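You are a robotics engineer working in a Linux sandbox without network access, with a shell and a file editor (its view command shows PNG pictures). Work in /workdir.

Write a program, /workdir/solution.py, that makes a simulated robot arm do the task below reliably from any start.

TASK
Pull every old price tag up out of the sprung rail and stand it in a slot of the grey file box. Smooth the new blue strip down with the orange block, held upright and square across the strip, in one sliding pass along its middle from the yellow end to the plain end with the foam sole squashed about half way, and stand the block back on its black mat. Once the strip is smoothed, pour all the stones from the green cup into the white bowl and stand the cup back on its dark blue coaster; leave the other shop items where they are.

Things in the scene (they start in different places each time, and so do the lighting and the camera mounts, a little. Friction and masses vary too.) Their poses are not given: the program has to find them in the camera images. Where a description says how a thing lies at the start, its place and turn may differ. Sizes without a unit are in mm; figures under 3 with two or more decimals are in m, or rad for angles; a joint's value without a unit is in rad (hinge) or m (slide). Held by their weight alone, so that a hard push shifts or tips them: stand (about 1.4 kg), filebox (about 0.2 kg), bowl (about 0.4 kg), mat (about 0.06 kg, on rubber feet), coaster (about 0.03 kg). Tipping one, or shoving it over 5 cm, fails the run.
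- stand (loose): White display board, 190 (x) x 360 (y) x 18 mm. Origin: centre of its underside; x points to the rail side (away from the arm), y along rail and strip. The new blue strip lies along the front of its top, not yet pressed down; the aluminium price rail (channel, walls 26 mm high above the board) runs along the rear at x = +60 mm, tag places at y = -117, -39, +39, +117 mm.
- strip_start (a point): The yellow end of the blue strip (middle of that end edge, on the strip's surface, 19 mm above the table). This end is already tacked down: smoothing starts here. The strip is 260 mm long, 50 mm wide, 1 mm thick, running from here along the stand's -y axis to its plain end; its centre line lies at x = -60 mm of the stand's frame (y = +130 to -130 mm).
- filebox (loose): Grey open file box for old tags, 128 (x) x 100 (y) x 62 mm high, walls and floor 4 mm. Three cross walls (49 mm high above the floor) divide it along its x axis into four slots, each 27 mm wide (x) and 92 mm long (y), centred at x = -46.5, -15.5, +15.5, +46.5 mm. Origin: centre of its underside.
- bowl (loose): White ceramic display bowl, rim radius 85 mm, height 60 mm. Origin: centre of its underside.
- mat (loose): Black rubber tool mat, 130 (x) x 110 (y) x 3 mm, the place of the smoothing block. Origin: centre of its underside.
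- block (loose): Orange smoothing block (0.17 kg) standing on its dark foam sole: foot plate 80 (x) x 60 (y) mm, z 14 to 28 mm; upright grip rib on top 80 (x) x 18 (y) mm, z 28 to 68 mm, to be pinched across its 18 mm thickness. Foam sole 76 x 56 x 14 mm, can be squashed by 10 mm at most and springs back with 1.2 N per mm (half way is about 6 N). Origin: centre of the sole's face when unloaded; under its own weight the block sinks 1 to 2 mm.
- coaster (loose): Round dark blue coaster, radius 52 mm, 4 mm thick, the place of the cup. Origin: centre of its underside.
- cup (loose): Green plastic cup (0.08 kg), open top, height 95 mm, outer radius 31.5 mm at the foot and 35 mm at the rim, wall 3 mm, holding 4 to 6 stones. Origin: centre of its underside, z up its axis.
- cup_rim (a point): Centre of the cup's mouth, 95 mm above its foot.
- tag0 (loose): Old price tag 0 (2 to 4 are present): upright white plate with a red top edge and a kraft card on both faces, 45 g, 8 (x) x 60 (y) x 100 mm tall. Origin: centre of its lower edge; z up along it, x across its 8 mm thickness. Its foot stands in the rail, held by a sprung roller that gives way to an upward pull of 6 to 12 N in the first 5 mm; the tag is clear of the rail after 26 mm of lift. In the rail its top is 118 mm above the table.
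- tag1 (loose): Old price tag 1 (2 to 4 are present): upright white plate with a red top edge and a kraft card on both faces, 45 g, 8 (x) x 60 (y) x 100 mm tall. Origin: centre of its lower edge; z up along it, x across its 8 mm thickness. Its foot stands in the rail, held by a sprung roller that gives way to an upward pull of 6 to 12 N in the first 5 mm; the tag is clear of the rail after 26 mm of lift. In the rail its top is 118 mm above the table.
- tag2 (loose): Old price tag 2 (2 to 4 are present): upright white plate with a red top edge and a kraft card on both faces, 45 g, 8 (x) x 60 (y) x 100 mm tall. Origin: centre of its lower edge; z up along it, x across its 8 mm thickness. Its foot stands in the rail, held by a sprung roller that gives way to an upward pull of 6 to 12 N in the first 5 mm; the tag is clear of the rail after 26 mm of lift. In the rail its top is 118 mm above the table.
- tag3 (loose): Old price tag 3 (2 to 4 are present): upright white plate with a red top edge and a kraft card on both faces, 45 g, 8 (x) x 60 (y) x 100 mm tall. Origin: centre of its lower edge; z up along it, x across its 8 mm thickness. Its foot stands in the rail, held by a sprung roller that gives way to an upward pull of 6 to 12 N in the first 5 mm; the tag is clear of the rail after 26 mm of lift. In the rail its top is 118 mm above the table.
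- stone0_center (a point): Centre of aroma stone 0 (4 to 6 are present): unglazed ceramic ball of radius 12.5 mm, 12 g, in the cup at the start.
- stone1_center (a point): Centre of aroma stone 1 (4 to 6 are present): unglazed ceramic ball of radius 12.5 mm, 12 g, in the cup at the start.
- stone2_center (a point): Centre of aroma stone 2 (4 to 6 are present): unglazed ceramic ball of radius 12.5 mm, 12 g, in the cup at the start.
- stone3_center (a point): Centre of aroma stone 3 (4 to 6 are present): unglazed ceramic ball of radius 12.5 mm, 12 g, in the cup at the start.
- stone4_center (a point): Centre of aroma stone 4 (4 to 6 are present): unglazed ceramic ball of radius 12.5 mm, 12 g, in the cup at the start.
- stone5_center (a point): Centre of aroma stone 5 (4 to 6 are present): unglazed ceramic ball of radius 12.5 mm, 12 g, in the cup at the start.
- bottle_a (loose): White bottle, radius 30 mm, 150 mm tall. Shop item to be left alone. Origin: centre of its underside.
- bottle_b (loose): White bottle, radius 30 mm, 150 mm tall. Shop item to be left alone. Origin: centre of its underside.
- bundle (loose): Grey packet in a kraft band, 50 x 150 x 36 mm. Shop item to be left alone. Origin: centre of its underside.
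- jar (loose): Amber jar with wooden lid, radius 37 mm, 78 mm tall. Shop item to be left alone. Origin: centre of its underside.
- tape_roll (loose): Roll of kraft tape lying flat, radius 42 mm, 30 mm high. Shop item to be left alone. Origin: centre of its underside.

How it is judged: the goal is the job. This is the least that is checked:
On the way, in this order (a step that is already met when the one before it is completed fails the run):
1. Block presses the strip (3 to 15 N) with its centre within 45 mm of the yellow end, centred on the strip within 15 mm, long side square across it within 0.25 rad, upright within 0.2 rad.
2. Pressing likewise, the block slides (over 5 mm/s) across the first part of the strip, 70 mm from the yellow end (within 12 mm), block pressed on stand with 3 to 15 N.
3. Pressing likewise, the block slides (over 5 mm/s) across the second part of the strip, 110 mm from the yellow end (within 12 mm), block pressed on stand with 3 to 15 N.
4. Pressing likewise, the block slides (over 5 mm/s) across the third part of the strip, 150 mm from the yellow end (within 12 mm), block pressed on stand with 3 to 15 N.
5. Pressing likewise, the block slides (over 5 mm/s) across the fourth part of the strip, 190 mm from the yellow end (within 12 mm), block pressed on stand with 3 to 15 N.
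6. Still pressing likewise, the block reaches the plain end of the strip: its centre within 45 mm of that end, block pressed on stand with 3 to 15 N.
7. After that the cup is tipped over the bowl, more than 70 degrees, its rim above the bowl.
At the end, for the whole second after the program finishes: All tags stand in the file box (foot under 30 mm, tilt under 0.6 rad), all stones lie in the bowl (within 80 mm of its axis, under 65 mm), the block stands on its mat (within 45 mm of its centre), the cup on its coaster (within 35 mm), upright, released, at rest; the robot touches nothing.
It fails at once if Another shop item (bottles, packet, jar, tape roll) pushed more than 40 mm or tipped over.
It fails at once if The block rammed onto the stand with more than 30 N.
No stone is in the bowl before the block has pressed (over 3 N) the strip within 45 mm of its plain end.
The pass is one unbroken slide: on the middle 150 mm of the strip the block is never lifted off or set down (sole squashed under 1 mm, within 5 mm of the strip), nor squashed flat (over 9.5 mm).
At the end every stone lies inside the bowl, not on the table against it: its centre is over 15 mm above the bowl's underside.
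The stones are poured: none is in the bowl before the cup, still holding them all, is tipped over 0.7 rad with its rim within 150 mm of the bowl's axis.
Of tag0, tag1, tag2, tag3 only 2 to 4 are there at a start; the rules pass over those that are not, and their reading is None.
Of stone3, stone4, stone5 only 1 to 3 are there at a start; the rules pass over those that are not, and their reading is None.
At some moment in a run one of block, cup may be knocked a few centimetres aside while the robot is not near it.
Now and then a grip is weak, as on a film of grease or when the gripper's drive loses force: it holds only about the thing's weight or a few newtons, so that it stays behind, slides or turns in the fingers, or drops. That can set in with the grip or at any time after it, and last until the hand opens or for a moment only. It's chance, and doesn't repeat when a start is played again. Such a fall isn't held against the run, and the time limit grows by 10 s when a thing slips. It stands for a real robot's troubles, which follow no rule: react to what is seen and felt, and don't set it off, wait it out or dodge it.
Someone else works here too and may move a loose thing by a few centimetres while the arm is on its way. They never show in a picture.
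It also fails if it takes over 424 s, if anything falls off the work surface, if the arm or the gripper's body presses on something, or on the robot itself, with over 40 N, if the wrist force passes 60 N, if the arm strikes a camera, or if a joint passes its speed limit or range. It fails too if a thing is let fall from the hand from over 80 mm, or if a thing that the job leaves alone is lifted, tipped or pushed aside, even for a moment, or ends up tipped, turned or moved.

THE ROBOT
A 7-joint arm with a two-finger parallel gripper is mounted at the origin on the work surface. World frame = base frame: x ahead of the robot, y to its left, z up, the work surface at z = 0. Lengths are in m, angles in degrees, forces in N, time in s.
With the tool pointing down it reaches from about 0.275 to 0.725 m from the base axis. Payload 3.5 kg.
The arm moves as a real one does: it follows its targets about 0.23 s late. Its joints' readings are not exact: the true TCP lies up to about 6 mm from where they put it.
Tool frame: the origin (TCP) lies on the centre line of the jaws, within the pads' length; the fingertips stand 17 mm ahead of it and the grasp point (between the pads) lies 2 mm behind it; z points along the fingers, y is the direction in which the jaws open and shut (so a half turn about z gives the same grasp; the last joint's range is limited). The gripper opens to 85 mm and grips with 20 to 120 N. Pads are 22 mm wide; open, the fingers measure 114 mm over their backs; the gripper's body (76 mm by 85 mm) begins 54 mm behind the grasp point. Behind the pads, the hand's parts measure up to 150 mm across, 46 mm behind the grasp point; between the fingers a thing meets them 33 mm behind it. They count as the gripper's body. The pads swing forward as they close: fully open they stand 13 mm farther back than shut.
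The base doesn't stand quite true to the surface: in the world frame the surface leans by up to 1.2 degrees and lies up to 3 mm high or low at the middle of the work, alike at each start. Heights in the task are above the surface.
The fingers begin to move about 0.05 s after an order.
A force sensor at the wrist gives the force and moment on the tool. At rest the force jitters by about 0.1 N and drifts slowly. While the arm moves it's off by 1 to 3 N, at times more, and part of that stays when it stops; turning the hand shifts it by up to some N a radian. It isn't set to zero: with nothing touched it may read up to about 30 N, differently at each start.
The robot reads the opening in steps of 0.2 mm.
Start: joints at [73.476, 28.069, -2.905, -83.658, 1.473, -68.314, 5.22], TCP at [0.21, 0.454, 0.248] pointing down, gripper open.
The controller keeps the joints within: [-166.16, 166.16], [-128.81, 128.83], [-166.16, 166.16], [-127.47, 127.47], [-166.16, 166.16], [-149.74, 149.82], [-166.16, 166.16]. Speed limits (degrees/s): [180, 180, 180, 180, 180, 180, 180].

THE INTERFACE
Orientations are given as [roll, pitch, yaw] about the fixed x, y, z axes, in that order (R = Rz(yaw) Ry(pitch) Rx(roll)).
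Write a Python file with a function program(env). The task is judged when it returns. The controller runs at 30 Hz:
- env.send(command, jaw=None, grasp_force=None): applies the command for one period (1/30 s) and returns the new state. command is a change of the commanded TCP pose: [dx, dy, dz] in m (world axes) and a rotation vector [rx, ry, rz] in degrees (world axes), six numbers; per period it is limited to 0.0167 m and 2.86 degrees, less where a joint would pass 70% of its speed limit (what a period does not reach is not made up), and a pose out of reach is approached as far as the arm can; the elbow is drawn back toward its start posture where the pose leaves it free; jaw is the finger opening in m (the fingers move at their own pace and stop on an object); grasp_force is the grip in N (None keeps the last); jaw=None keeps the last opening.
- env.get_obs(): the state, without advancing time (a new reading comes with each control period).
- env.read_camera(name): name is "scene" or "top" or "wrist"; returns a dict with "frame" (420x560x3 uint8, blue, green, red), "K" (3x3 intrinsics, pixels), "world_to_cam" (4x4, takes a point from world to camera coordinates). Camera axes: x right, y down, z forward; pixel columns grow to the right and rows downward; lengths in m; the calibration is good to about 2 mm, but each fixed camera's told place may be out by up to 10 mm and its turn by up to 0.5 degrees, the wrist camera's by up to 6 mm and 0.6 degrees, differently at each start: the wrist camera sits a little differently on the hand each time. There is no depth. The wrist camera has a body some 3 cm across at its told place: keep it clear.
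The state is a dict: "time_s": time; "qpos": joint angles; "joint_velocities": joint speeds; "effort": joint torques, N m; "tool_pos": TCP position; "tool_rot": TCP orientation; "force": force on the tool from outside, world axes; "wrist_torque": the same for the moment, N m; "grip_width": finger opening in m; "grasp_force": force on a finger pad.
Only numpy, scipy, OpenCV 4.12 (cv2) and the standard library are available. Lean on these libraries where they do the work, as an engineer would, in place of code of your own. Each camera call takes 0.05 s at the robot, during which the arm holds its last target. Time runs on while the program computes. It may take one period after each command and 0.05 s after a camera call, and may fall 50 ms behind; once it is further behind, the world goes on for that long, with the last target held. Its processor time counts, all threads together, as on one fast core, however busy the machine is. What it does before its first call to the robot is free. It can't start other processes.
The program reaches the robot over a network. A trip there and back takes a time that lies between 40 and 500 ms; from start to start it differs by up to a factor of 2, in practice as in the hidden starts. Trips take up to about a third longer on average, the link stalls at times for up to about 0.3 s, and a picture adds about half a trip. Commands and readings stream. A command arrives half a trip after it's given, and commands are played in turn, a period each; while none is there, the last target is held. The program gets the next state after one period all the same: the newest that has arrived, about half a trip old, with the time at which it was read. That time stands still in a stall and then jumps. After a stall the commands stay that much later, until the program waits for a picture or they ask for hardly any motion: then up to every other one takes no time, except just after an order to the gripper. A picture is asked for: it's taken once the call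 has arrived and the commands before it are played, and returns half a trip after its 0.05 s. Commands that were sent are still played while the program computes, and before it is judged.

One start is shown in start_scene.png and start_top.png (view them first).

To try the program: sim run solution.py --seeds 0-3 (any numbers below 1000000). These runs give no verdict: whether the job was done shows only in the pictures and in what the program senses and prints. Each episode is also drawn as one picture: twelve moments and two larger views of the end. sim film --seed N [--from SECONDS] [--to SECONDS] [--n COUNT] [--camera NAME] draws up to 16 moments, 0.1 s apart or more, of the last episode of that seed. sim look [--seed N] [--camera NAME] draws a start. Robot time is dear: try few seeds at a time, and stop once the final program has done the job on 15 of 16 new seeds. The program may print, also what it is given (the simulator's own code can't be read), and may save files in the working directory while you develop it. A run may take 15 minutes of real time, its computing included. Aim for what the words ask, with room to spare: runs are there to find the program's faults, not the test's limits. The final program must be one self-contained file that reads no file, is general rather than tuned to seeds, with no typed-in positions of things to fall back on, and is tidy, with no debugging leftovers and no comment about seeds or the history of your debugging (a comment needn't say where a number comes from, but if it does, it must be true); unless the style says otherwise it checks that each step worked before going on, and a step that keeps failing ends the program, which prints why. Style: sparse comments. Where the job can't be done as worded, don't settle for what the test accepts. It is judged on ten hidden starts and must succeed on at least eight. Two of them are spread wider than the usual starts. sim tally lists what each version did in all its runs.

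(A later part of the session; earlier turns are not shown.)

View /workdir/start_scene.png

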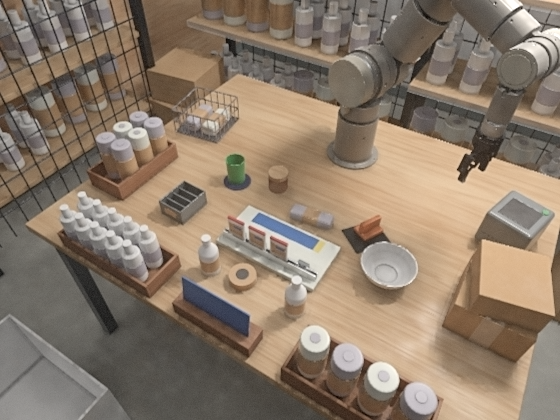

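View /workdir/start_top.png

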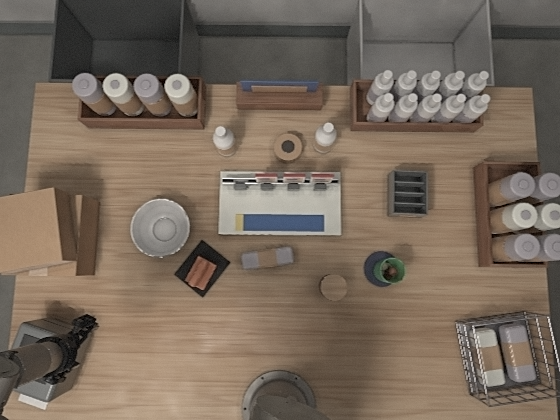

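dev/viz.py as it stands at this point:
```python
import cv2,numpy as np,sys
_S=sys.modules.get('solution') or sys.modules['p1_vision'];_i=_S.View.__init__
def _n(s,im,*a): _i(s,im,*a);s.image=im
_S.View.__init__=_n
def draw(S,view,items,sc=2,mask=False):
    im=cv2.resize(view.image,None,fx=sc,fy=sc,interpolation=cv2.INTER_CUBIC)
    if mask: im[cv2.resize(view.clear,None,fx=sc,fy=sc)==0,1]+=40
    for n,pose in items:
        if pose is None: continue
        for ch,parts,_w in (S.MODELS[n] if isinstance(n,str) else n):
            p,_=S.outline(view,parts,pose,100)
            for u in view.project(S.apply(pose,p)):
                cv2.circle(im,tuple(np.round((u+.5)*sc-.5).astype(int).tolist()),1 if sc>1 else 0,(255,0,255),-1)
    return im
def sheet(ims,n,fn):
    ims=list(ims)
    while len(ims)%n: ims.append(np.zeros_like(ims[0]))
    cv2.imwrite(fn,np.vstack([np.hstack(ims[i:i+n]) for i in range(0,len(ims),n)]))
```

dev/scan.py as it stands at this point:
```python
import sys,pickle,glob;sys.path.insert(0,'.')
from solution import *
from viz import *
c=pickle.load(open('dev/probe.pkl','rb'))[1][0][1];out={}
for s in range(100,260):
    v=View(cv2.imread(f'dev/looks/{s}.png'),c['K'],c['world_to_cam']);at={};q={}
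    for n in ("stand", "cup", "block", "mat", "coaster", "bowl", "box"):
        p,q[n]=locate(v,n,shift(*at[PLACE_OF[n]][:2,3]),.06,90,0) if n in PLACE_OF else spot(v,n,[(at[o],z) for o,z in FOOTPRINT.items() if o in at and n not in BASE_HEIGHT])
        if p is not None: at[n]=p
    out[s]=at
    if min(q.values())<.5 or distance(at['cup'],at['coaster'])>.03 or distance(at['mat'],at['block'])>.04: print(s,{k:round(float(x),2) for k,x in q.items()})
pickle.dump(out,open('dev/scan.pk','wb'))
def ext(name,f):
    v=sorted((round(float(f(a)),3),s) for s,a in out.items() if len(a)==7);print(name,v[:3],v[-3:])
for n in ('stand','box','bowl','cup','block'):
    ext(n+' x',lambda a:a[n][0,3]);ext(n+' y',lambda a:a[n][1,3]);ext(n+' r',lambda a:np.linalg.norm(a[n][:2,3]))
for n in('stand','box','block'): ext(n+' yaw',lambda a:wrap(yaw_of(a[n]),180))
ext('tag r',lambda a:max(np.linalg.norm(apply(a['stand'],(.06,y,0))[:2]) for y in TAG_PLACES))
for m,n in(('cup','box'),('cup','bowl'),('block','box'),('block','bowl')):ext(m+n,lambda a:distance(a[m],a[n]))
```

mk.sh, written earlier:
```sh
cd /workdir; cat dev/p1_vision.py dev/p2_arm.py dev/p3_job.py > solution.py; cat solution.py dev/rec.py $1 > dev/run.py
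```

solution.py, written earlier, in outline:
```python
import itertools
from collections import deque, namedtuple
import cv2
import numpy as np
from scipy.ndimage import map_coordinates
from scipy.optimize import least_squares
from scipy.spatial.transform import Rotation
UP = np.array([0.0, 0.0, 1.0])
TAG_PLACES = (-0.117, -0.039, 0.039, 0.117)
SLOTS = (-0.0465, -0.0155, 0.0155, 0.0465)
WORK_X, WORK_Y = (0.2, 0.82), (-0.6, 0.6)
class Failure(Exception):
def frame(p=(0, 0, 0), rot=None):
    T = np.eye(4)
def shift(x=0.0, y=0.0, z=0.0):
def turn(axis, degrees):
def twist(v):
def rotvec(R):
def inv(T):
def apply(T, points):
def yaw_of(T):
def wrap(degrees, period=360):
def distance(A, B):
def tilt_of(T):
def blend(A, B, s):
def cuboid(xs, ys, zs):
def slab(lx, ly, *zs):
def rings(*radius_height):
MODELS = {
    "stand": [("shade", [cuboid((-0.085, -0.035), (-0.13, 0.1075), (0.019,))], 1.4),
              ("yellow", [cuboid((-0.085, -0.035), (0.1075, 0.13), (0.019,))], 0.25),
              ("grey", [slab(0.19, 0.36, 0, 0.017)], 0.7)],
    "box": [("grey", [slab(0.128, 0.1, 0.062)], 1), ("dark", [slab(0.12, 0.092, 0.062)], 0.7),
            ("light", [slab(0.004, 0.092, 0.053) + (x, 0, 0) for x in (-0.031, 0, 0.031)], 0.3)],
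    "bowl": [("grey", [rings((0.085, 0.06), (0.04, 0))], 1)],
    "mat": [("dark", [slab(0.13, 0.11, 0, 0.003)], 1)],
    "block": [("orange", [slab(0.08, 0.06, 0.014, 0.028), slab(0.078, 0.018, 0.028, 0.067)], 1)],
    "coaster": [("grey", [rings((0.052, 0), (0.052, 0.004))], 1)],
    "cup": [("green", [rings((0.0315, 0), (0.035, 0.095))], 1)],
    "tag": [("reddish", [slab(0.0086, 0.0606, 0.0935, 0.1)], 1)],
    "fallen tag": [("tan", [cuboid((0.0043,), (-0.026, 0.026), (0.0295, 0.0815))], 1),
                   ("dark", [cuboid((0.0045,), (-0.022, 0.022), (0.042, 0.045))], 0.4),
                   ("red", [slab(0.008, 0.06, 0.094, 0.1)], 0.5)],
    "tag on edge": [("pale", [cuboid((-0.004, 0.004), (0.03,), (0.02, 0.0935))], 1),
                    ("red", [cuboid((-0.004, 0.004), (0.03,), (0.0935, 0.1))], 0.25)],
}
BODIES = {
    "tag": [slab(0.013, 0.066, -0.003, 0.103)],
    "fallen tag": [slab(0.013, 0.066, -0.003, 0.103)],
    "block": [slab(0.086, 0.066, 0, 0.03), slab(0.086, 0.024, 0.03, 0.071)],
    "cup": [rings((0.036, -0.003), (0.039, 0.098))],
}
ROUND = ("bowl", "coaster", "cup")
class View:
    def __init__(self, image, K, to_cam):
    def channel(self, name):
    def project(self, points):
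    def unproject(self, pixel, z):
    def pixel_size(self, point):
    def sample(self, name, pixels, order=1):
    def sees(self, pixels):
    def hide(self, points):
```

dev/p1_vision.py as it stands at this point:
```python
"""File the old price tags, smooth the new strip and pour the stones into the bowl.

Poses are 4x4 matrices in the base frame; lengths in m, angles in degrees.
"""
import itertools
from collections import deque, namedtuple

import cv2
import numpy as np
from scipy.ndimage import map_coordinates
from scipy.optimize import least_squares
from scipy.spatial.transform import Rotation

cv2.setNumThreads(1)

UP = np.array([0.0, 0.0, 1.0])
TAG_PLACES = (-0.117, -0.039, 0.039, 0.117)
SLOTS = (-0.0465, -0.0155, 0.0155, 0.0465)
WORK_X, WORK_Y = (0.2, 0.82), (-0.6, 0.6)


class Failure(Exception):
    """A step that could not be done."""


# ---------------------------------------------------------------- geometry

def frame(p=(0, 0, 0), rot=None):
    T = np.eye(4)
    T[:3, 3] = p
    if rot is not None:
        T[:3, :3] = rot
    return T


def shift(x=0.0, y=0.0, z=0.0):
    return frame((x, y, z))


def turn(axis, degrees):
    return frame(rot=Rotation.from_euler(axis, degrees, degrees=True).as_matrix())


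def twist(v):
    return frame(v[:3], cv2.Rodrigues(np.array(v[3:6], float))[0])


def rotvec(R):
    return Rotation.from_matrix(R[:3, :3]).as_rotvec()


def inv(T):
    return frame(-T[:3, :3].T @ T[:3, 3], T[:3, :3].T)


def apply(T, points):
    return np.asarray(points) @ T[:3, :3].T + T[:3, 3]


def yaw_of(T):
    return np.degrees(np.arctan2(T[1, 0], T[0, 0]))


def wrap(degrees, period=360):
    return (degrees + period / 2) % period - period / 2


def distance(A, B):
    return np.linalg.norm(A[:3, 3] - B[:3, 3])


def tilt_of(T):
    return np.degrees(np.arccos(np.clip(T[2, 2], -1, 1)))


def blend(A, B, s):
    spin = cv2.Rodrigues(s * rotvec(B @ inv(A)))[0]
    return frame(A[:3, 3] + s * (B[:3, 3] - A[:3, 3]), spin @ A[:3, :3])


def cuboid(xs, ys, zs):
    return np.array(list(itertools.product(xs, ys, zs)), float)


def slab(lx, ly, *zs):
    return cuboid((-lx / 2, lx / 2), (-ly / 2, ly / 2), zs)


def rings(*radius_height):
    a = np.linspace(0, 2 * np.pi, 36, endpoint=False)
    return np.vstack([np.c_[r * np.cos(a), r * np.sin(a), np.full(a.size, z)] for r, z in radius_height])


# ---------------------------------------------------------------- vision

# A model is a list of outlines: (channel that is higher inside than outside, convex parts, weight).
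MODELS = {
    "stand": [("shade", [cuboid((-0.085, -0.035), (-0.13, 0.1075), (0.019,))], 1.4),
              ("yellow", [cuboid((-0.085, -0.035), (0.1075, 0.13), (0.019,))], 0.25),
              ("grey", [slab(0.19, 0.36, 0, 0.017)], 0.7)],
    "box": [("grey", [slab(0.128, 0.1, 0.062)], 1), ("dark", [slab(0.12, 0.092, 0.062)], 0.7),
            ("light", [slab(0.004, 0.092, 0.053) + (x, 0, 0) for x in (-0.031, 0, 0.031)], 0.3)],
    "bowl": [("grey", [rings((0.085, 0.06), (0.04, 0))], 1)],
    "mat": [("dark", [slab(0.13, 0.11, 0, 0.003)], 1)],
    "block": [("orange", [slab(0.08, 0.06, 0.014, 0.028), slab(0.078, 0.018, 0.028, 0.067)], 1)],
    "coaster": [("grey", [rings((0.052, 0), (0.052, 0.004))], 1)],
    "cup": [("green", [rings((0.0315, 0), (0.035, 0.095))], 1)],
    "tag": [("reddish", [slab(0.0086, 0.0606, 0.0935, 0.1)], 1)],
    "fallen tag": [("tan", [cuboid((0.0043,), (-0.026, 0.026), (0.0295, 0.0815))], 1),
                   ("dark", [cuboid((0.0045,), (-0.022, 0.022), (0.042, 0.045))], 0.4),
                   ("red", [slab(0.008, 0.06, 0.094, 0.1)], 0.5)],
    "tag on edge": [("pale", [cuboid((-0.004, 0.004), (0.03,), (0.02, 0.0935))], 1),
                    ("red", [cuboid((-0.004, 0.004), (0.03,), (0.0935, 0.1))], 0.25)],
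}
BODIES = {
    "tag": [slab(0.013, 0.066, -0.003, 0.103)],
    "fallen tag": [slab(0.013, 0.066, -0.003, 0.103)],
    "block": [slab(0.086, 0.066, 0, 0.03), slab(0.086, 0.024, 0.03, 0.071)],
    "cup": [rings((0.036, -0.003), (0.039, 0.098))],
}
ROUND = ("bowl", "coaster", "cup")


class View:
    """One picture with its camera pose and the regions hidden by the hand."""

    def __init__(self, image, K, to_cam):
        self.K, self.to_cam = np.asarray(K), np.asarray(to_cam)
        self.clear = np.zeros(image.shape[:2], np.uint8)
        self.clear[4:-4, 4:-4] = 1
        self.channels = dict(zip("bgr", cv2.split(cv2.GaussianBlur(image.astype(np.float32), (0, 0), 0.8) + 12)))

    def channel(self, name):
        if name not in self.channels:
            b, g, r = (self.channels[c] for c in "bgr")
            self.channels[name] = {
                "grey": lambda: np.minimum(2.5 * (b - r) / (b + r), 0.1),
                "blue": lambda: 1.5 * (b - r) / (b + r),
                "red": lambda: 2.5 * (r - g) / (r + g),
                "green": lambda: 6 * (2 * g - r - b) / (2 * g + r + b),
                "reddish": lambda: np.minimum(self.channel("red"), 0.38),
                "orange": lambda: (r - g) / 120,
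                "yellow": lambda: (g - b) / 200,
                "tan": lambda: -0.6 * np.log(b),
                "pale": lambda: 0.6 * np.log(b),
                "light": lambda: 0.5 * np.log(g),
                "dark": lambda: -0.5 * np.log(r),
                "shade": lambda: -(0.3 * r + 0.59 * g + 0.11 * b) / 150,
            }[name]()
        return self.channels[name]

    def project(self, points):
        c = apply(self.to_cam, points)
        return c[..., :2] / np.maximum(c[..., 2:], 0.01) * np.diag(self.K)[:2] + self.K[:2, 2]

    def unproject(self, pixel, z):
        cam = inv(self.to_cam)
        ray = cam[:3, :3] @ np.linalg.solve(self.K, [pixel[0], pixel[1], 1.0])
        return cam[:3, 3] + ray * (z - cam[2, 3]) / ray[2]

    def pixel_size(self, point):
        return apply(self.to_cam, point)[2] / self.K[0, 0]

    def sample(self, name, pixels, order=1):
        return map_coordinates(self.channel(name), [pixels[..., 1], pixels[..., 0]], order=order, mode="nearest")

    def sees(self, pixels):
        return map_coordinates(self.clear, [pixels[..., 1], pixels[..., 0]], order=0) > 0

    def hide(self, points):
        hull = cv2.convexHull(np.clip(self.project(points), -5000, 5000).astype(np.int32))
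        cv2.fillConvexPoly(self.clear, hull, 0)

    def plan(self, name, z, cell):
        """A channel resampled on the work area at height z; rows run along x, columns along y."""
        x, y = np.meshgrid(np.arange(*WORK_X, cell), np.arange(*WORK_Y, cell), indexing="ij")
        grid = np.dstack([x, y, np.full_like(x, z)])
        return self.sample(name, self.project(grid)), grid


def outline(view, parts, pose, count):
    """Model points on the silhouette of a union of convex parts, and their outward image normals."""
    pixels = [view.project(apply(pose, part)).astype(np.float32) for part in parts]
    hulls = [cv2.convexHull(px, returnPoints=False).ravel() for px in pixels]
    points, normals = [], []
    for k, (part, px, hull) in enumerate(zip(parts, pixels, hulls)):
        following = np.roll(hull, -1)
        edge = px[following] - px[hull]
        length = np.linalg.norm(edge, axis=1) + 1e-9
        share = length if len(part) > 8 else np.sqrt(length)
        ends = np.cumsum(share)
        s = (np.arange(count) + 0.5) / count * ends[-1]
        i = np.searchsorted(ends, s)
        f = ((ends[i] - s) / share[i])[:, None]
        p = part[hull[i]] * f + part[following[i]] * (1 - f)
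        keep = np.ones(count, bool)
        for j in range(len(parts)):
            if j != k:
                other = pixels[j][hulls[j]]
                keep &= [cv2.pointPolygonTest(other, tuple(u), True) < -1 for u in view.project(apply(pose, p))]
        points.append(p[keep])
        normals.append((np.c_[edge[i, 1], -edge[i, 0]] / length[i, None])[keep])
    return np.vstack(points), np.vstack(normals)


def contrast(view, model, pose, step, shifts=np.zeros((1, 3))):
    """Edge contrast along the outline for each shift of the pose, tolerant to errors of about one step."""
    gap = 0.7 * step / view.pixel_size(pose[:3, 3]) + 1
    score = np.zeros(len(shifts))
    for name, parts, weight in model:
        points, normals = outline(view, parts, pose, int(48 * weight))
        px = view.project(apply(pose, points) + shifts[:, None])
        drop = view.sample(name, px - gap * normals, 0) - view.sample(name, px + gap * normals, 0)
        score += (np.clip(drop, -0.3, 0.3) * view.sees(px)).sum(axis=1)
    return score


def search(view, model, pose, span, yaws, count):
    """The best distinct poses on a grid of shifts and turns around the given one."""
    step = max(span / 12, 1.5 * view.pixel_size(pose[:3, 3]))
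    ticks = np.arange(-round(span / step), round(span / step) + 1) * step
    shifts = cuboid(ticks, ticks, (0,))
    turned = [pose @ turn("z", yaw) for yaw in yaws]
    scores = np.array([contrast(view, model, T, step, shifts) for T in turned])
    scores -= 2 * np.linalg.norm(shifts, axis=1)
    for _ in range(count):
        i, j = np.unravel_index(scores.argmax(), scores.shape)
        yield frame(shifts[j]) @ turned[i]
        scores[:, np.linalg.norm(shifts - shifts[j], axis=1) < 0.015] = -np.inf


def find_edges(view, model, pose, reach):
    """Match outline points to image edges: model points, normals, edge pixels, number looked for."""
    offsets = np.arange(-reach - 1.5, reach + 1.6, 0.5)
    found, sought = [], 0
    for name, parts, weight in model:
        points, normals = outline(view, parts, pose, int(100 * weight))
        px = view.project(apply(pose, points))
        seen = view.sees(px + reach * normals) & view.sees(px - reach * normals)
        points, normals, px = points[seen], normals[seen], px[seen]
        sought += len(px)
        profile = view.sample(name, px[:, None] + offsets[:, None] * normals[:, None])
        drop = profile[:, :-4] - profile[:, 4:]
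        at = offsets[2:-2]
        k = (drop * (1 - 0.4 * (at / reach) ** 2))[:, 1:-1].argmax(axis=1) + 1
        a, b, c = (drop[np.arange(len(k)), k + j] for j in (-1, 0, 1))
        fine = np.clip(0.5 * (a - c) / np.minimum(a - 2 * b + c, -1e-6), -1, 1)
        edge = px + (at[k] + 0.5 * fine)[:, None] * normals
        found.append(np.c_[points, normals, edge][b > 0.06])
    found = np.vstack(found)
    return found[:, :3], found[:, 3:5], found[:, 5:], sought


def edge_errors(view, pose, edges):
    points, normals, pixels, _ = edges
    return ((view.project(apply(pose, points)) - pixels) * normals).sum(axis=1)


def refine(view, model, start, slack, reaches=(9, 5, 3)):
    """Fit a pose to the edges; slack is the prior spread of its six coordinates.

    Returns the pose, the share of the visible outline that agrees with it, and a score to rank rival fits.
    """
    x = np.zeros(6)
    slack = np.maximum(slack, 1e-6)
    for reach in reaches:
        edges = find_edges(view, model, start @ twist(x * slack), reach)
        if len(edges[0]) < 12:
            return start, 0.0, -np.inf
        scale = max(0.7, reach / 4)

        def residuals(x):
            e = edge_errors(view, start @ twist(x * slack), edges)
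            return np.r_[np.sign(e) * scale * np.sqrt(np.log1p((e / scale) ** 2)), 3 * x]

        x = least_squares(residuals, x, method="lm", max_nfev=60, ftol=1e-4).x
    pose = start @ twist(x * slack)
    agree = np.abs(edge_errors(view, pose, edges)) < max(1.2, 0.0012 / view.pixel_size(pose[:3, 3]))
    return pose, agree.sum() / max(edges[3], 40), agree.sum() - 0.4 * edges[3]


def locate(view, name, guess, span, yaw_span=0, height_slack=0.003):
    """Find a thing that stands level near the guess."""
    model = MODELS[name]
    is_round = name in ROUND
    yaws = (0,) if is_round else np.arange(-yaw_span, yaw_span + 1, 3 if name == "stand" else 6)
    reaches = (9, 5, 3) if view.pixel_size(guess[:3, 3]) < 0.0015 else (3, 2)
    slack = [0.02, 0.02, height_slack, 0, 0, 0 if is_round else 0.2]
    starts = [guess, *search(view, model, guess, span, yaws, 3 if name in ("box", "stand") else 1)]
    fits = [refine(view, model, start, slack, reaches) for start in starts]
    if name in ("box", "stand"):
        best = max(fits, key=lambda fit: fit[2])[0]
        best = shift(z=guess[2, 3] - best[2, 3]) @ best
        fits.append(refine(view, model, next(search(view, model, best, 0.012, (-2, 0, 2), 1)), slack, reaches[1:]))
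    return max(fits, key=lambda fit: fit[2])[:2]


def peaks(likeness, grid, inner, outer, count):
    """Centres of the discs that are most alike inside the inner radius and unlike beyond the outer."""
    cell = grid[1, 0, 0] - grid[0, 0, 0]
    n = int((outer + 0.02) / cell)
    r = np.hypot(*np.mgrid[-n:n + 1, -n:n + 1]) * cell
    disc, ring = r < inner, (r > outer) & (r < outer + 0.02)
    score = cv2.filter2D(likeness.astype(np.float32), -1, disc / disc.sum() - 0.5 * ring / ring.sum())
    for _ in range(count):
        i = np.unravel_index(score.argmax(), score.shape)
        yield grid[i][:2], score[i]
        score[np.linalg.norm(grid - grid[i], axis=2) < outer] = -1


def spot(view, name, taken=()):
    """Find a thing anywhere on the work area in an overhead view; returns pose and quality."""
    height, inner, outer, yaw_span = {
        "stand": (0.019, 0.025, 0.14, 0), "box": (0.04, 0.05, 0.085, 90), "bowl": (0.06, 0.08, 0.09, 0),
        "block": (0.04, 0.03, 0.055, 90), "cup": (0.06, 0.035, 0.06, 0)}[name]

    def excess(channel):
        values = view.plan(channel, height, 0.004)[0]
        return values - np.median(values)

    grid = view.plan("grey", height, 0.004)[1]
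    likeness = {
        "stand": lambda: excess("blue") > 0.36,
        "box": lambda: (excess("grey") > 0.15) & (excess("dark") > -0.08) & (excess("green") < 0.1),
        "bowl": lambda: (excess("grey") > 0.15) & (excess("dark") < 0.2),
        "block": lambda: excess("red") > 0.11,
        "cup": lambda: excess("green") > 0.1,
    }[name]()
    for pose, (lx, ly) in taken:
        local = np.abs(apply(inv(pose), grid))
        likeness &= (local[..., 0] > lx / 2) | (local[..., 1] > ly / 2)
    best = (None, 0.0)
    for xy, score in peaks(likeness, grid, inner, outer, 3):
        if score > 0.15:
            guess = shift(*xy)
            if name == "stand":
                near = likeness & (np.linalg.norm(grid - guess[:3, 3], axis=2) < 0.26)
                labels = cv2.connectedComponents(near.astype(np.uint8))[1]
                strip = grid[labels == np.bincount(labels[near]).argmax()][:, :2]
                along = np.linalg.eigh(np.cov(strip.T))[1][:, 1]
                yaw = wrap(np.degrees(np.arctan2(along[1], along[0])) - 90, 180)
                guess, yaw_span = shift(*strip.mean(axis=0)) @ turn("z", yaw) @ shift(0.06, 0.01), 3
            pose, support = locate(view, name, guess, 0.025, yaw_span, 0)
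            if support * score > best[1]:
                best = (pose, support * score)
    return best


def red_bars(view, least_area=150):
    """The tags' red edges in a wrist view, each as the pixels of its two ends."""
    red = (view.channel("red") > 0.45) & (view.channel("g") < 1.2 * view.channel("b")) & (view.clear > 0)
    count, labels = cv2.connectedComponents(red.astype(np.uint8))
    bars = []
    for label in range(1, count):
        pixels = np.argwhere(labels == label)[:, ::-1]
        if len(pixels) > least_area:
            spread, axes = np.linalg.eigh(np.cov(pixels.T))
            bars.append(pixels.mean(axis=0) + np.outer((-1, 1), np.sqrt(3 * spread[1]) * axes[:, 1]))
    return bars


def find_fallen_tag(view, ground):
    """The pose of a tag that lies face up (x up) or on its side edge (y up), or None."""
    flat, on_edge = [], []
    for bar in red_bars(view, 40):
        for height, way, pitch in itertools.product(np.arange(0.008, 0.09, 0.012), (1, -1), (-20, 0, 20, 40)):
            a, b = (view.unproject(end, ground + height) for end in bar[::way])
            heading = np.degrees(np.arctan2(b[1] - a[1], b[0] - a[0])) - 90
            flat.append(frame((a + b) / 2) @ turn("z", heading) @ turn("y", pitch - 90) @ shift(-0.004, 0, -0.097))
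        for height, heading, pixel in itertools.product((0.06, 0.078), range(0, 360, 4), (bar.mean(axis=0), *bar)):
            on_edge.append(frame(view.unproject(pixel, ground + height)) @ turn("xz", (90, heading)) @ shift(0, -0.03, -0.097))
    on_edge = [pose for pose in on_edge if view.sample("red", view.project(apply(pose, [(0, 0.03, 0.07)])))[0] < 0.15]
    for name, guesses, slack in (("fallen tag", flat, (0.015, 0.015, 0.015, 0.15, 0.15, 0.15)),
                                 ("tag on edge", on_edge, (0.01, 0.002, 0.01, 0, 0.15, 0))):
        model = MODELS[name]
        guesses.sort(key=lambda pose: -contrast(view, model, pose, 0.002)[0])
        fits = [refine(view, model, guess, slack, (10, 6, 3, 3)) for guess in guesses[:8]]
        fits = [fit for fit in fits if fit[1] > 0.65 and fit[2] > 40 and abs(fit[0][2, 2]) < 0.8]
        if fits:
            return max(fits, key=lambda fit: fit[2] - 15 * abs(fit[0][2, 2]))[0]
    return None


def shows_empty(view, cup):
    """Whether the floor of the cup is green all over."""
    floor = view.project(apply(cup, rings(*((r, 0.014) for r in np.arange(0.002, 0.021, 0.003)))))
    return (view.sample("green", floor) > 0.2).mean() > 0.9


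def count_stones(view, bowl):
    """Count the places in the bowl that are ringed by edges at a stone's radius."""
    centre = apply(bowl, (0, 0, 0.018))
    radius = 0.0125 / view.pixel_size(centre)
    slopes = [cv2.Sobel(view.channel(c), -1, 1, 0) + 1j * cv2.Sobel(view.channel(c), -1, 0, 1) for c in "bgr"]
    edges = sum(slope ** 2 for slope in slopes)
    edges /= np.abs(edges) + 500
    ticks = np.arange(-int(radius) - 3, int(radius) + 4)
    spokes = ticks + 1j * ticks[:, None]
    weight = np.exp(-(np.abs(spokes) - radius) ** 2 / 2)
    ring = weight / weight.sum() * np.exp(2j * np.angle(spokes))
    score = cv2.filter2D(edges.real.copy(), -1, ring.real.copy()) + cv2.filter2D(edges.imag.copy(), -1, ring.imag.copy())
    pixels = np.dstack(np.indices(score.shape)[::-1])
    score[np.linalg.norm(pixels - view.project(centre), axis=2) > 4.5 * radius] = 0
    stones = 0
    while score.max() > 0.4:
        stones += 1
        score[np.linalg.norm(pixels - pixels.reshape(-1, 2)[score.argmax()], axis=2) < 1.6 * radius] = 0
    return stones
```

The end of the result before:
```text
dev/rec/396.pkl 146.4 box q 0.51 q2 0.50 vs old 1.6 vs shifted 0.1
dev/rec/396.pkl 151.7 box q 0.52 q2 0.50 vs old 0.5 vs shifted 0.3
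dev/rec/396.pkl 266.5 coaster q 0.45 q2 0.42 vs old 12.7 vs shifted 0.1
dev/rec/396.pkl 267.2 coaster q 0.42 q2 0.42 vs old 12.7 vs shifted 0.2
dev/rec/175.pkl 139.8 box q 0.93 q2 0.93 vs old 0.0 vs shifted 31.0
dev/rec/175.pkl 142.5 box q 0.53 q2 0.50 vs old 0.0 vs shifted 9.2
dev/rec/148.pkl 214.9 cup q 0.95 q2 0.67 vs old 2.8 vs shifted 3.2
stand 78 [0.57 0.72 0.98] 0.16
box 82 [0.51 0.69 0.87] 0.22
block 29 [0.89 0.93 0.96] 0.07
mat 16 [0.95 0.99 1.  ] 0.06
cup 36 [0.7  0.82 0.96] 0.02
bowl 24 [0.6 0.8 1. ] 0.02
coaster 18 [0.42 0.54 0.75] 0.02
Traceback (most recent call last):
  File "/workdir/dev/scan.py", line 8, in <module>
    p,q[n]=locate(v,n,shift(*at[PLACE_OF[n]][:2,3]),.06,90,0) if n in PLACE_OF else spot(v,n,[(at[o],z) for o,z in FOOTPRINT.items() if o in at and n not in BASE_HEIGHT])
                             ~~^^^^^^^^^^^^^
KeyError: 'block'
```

```bash
cd /workdir; cat > dev/t12.py <<'E'
import sys,pickle,glob;sys.path.insert(0,'.')
from solution import *
from viz import *
c=pickle.load(open('dev/probe.pkl','rb'))[1][0][1];ims=[]
for s in range(100,260):
    v=View(cv2.imread(f'dev/looks/{s}.png'),c['K'],c['world_to_cam']);p,q=spot(v,'block')
    if q<.55:
        print(s,q);a=v.plan('red',.04,.003)[0][::-1,::-1];a=a-np.median(a)
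        ims.append(cv2.resize(draw(sys.modules['solution'],v,[('block',p)],1)[110:340,60:500],a.shape[::-1]));ims.append(cv2.applyColorMap(np.clip(a*800,0,255).astype(np.uint8),cv2.COLORMAP_TURBO))
sheet(ims,4,'m.png')
E
python3 dev/t12.py
```

View /workdir/m.png

```text
106 0.0
```

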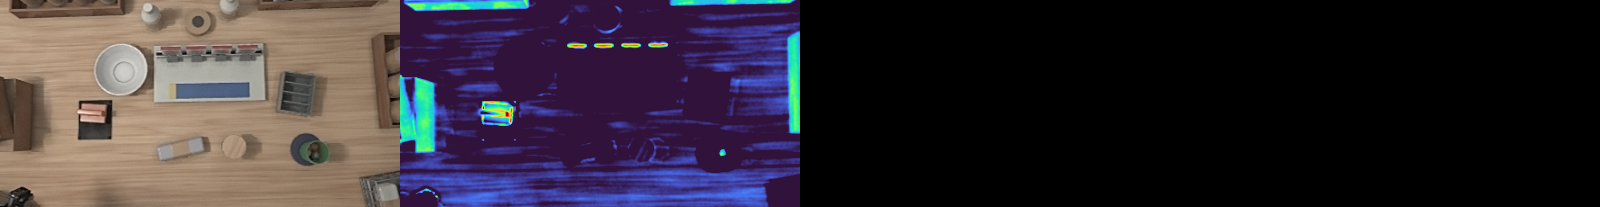

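```bash
cd /workdir; sed -i 's/"block": lambda: excess("red") > 0.11/"block": lambda: (excess("red") > 0.07) \& (excess("orange") > 0.08)/; s/inner, outer, 3)/inner, outer, 4)/' dev/p1_vision.py; sh dev/mk.sh; python3 dev/scan.py | head -30
```

```text
169 {'stand': 0.91, 'cup': 0.47, 'block': 0.82, 'mat': 0.96, 'coaster': 0.63, 'bowl': 1.0, 'box': 0.74}
173 {'stand': 0.81, 'cup': 0.75, 'block': 1.0, 'mat': 0.98, 'coaster': 0.33, 'bowl': 0.95, 'box': 0.78}
177 {'stand': 0.89, 'cup': 0.73, 'block': 0.41, 'mat': 0.98, 'coaster': 0.55, 'bowl': 1.0, 'box': 0.85}
195 {'stand': 0.93, 'cup': 0.44, 'block': 0.94, 'mat': 0.77, 'coaster': 0.72, 'bowl': 1.0, 'box': 0.86}
226 {'stand': 0.84, 'cup': 0.93, 'block': 0.94, 'mat': 0.97, 'coaster': 0.49, 'bowl': 1.0, 'box': 0.77}
stand x [(0.443, 161), (0.451, 204), (0.46, 224)] [(0.657, 239), (0.659, 175), (0.662, 236)]
stand y [(-0.148, 177), (-0.147, 101), (-0.143, 129)] [(0.109, 186), (0.124, 109), (0.136, 250)]
stand r [(0.444, 161), (0.452, 204), (0.464, 224)] [(0.662, 128), (0.662, 236), (0.664, 239)]
box x [(0.471, 252), (0.48, 257), (0.481, 124)] [(0.675, 242), (0.691, 236), (0.693, 165)]
box y [(-0.486, 237), (-0.482, 232), (-0.477, 129)] [(0.428, 166), (0.449, 109), (0.453, 121)]
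box r [(0.567, 133), (0.57, 107), (0.572, 180)] [(0.737, 217), (0.738, 236), (0.745, 109)]
bowl x [(0.463, 214), (0.469, 204), (0.471, 209)] [(0.668, 237), (0.672, 199), (0.679, 140)]
bowl y [(-0.479, 189), (-0.47, 231), (-0.459, 119)] [(0.406, 144), (0.41, 114), (0.432, 146)]
bowl r [(0.528, 182), (0.528, 253), (0.55, 155)] [(0.741, 225), (0.742, 101), (0.755, 189)]
cup x [(0.285, 133), (0.295, 161), (0.307, 135)] [(0.478, 163), (0.48, 199), (0.488, 165)]
cup y [(-0.428, 108), (-0.423, 187), (-0.42, 149)] [(0.41, 153), (0.416, 234), (0.421, 155)]
cup r [(0.408, 133), (0.43, 161), (0.432, 167)] [(0.609, 234), (0.616, 115), (0.63, 165)]
block x [(0.288, 166), (0.288, 182), (0.292, 121)] [(0.491, 187), (0.494, 171), (0.513, 238)]
block y [(-0.435, 133), (-0.434, 199), (-0.424, 113)] [(0.418, 225), (0.42, 240), (0.428, 109)]
block r [(0.426, 245), (0.43, 248), (0.433, 138)] [(0.633, 133), (0.633, 238), (0.636, 225)]
stand yaw [(-9.519, 112), (-9.315, 139), (-8.804, 249)] [(8.424, 135), (8.645, 116), (9.146, 219)]
box yaw [(-18.51, 160), (-18.147, 214), (-17.081, 119)] [(16.675, 107), (16.711, 111), (16.896, 180)]
block yaw [(-87.871, 161), (-84.902, 182), (-84.679, 131)] [(85.533, 106), (87.604, 123), (89.596, 210)]
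tag r [(0.526, 161), (0.541, 204), (0.552, 124)] [(0.745, 239), (0.747, 175), (0.758, 250)]
cupbox [(0.142, 257), (0.147, 107), (0.148, 229)] [(0.828, 253), (0.843, 149), (0.879, 211)]
cupbowl [(0.145, 177), (0.147, 247), (0.15, 151)] [(0.842, 165), (0.846, 254), (0.853, 207)]
blockbox [(0.162, 133), (0.167, 199), (0.168, 171)] [(0.827, 244), (0.844, 227), (0.852, 232)]
blockbowl [(0.136, 250), (0.146, 178), (0.152, 259)] [(0.842, 201), (0.863, 240), (0.867, 109)]
```

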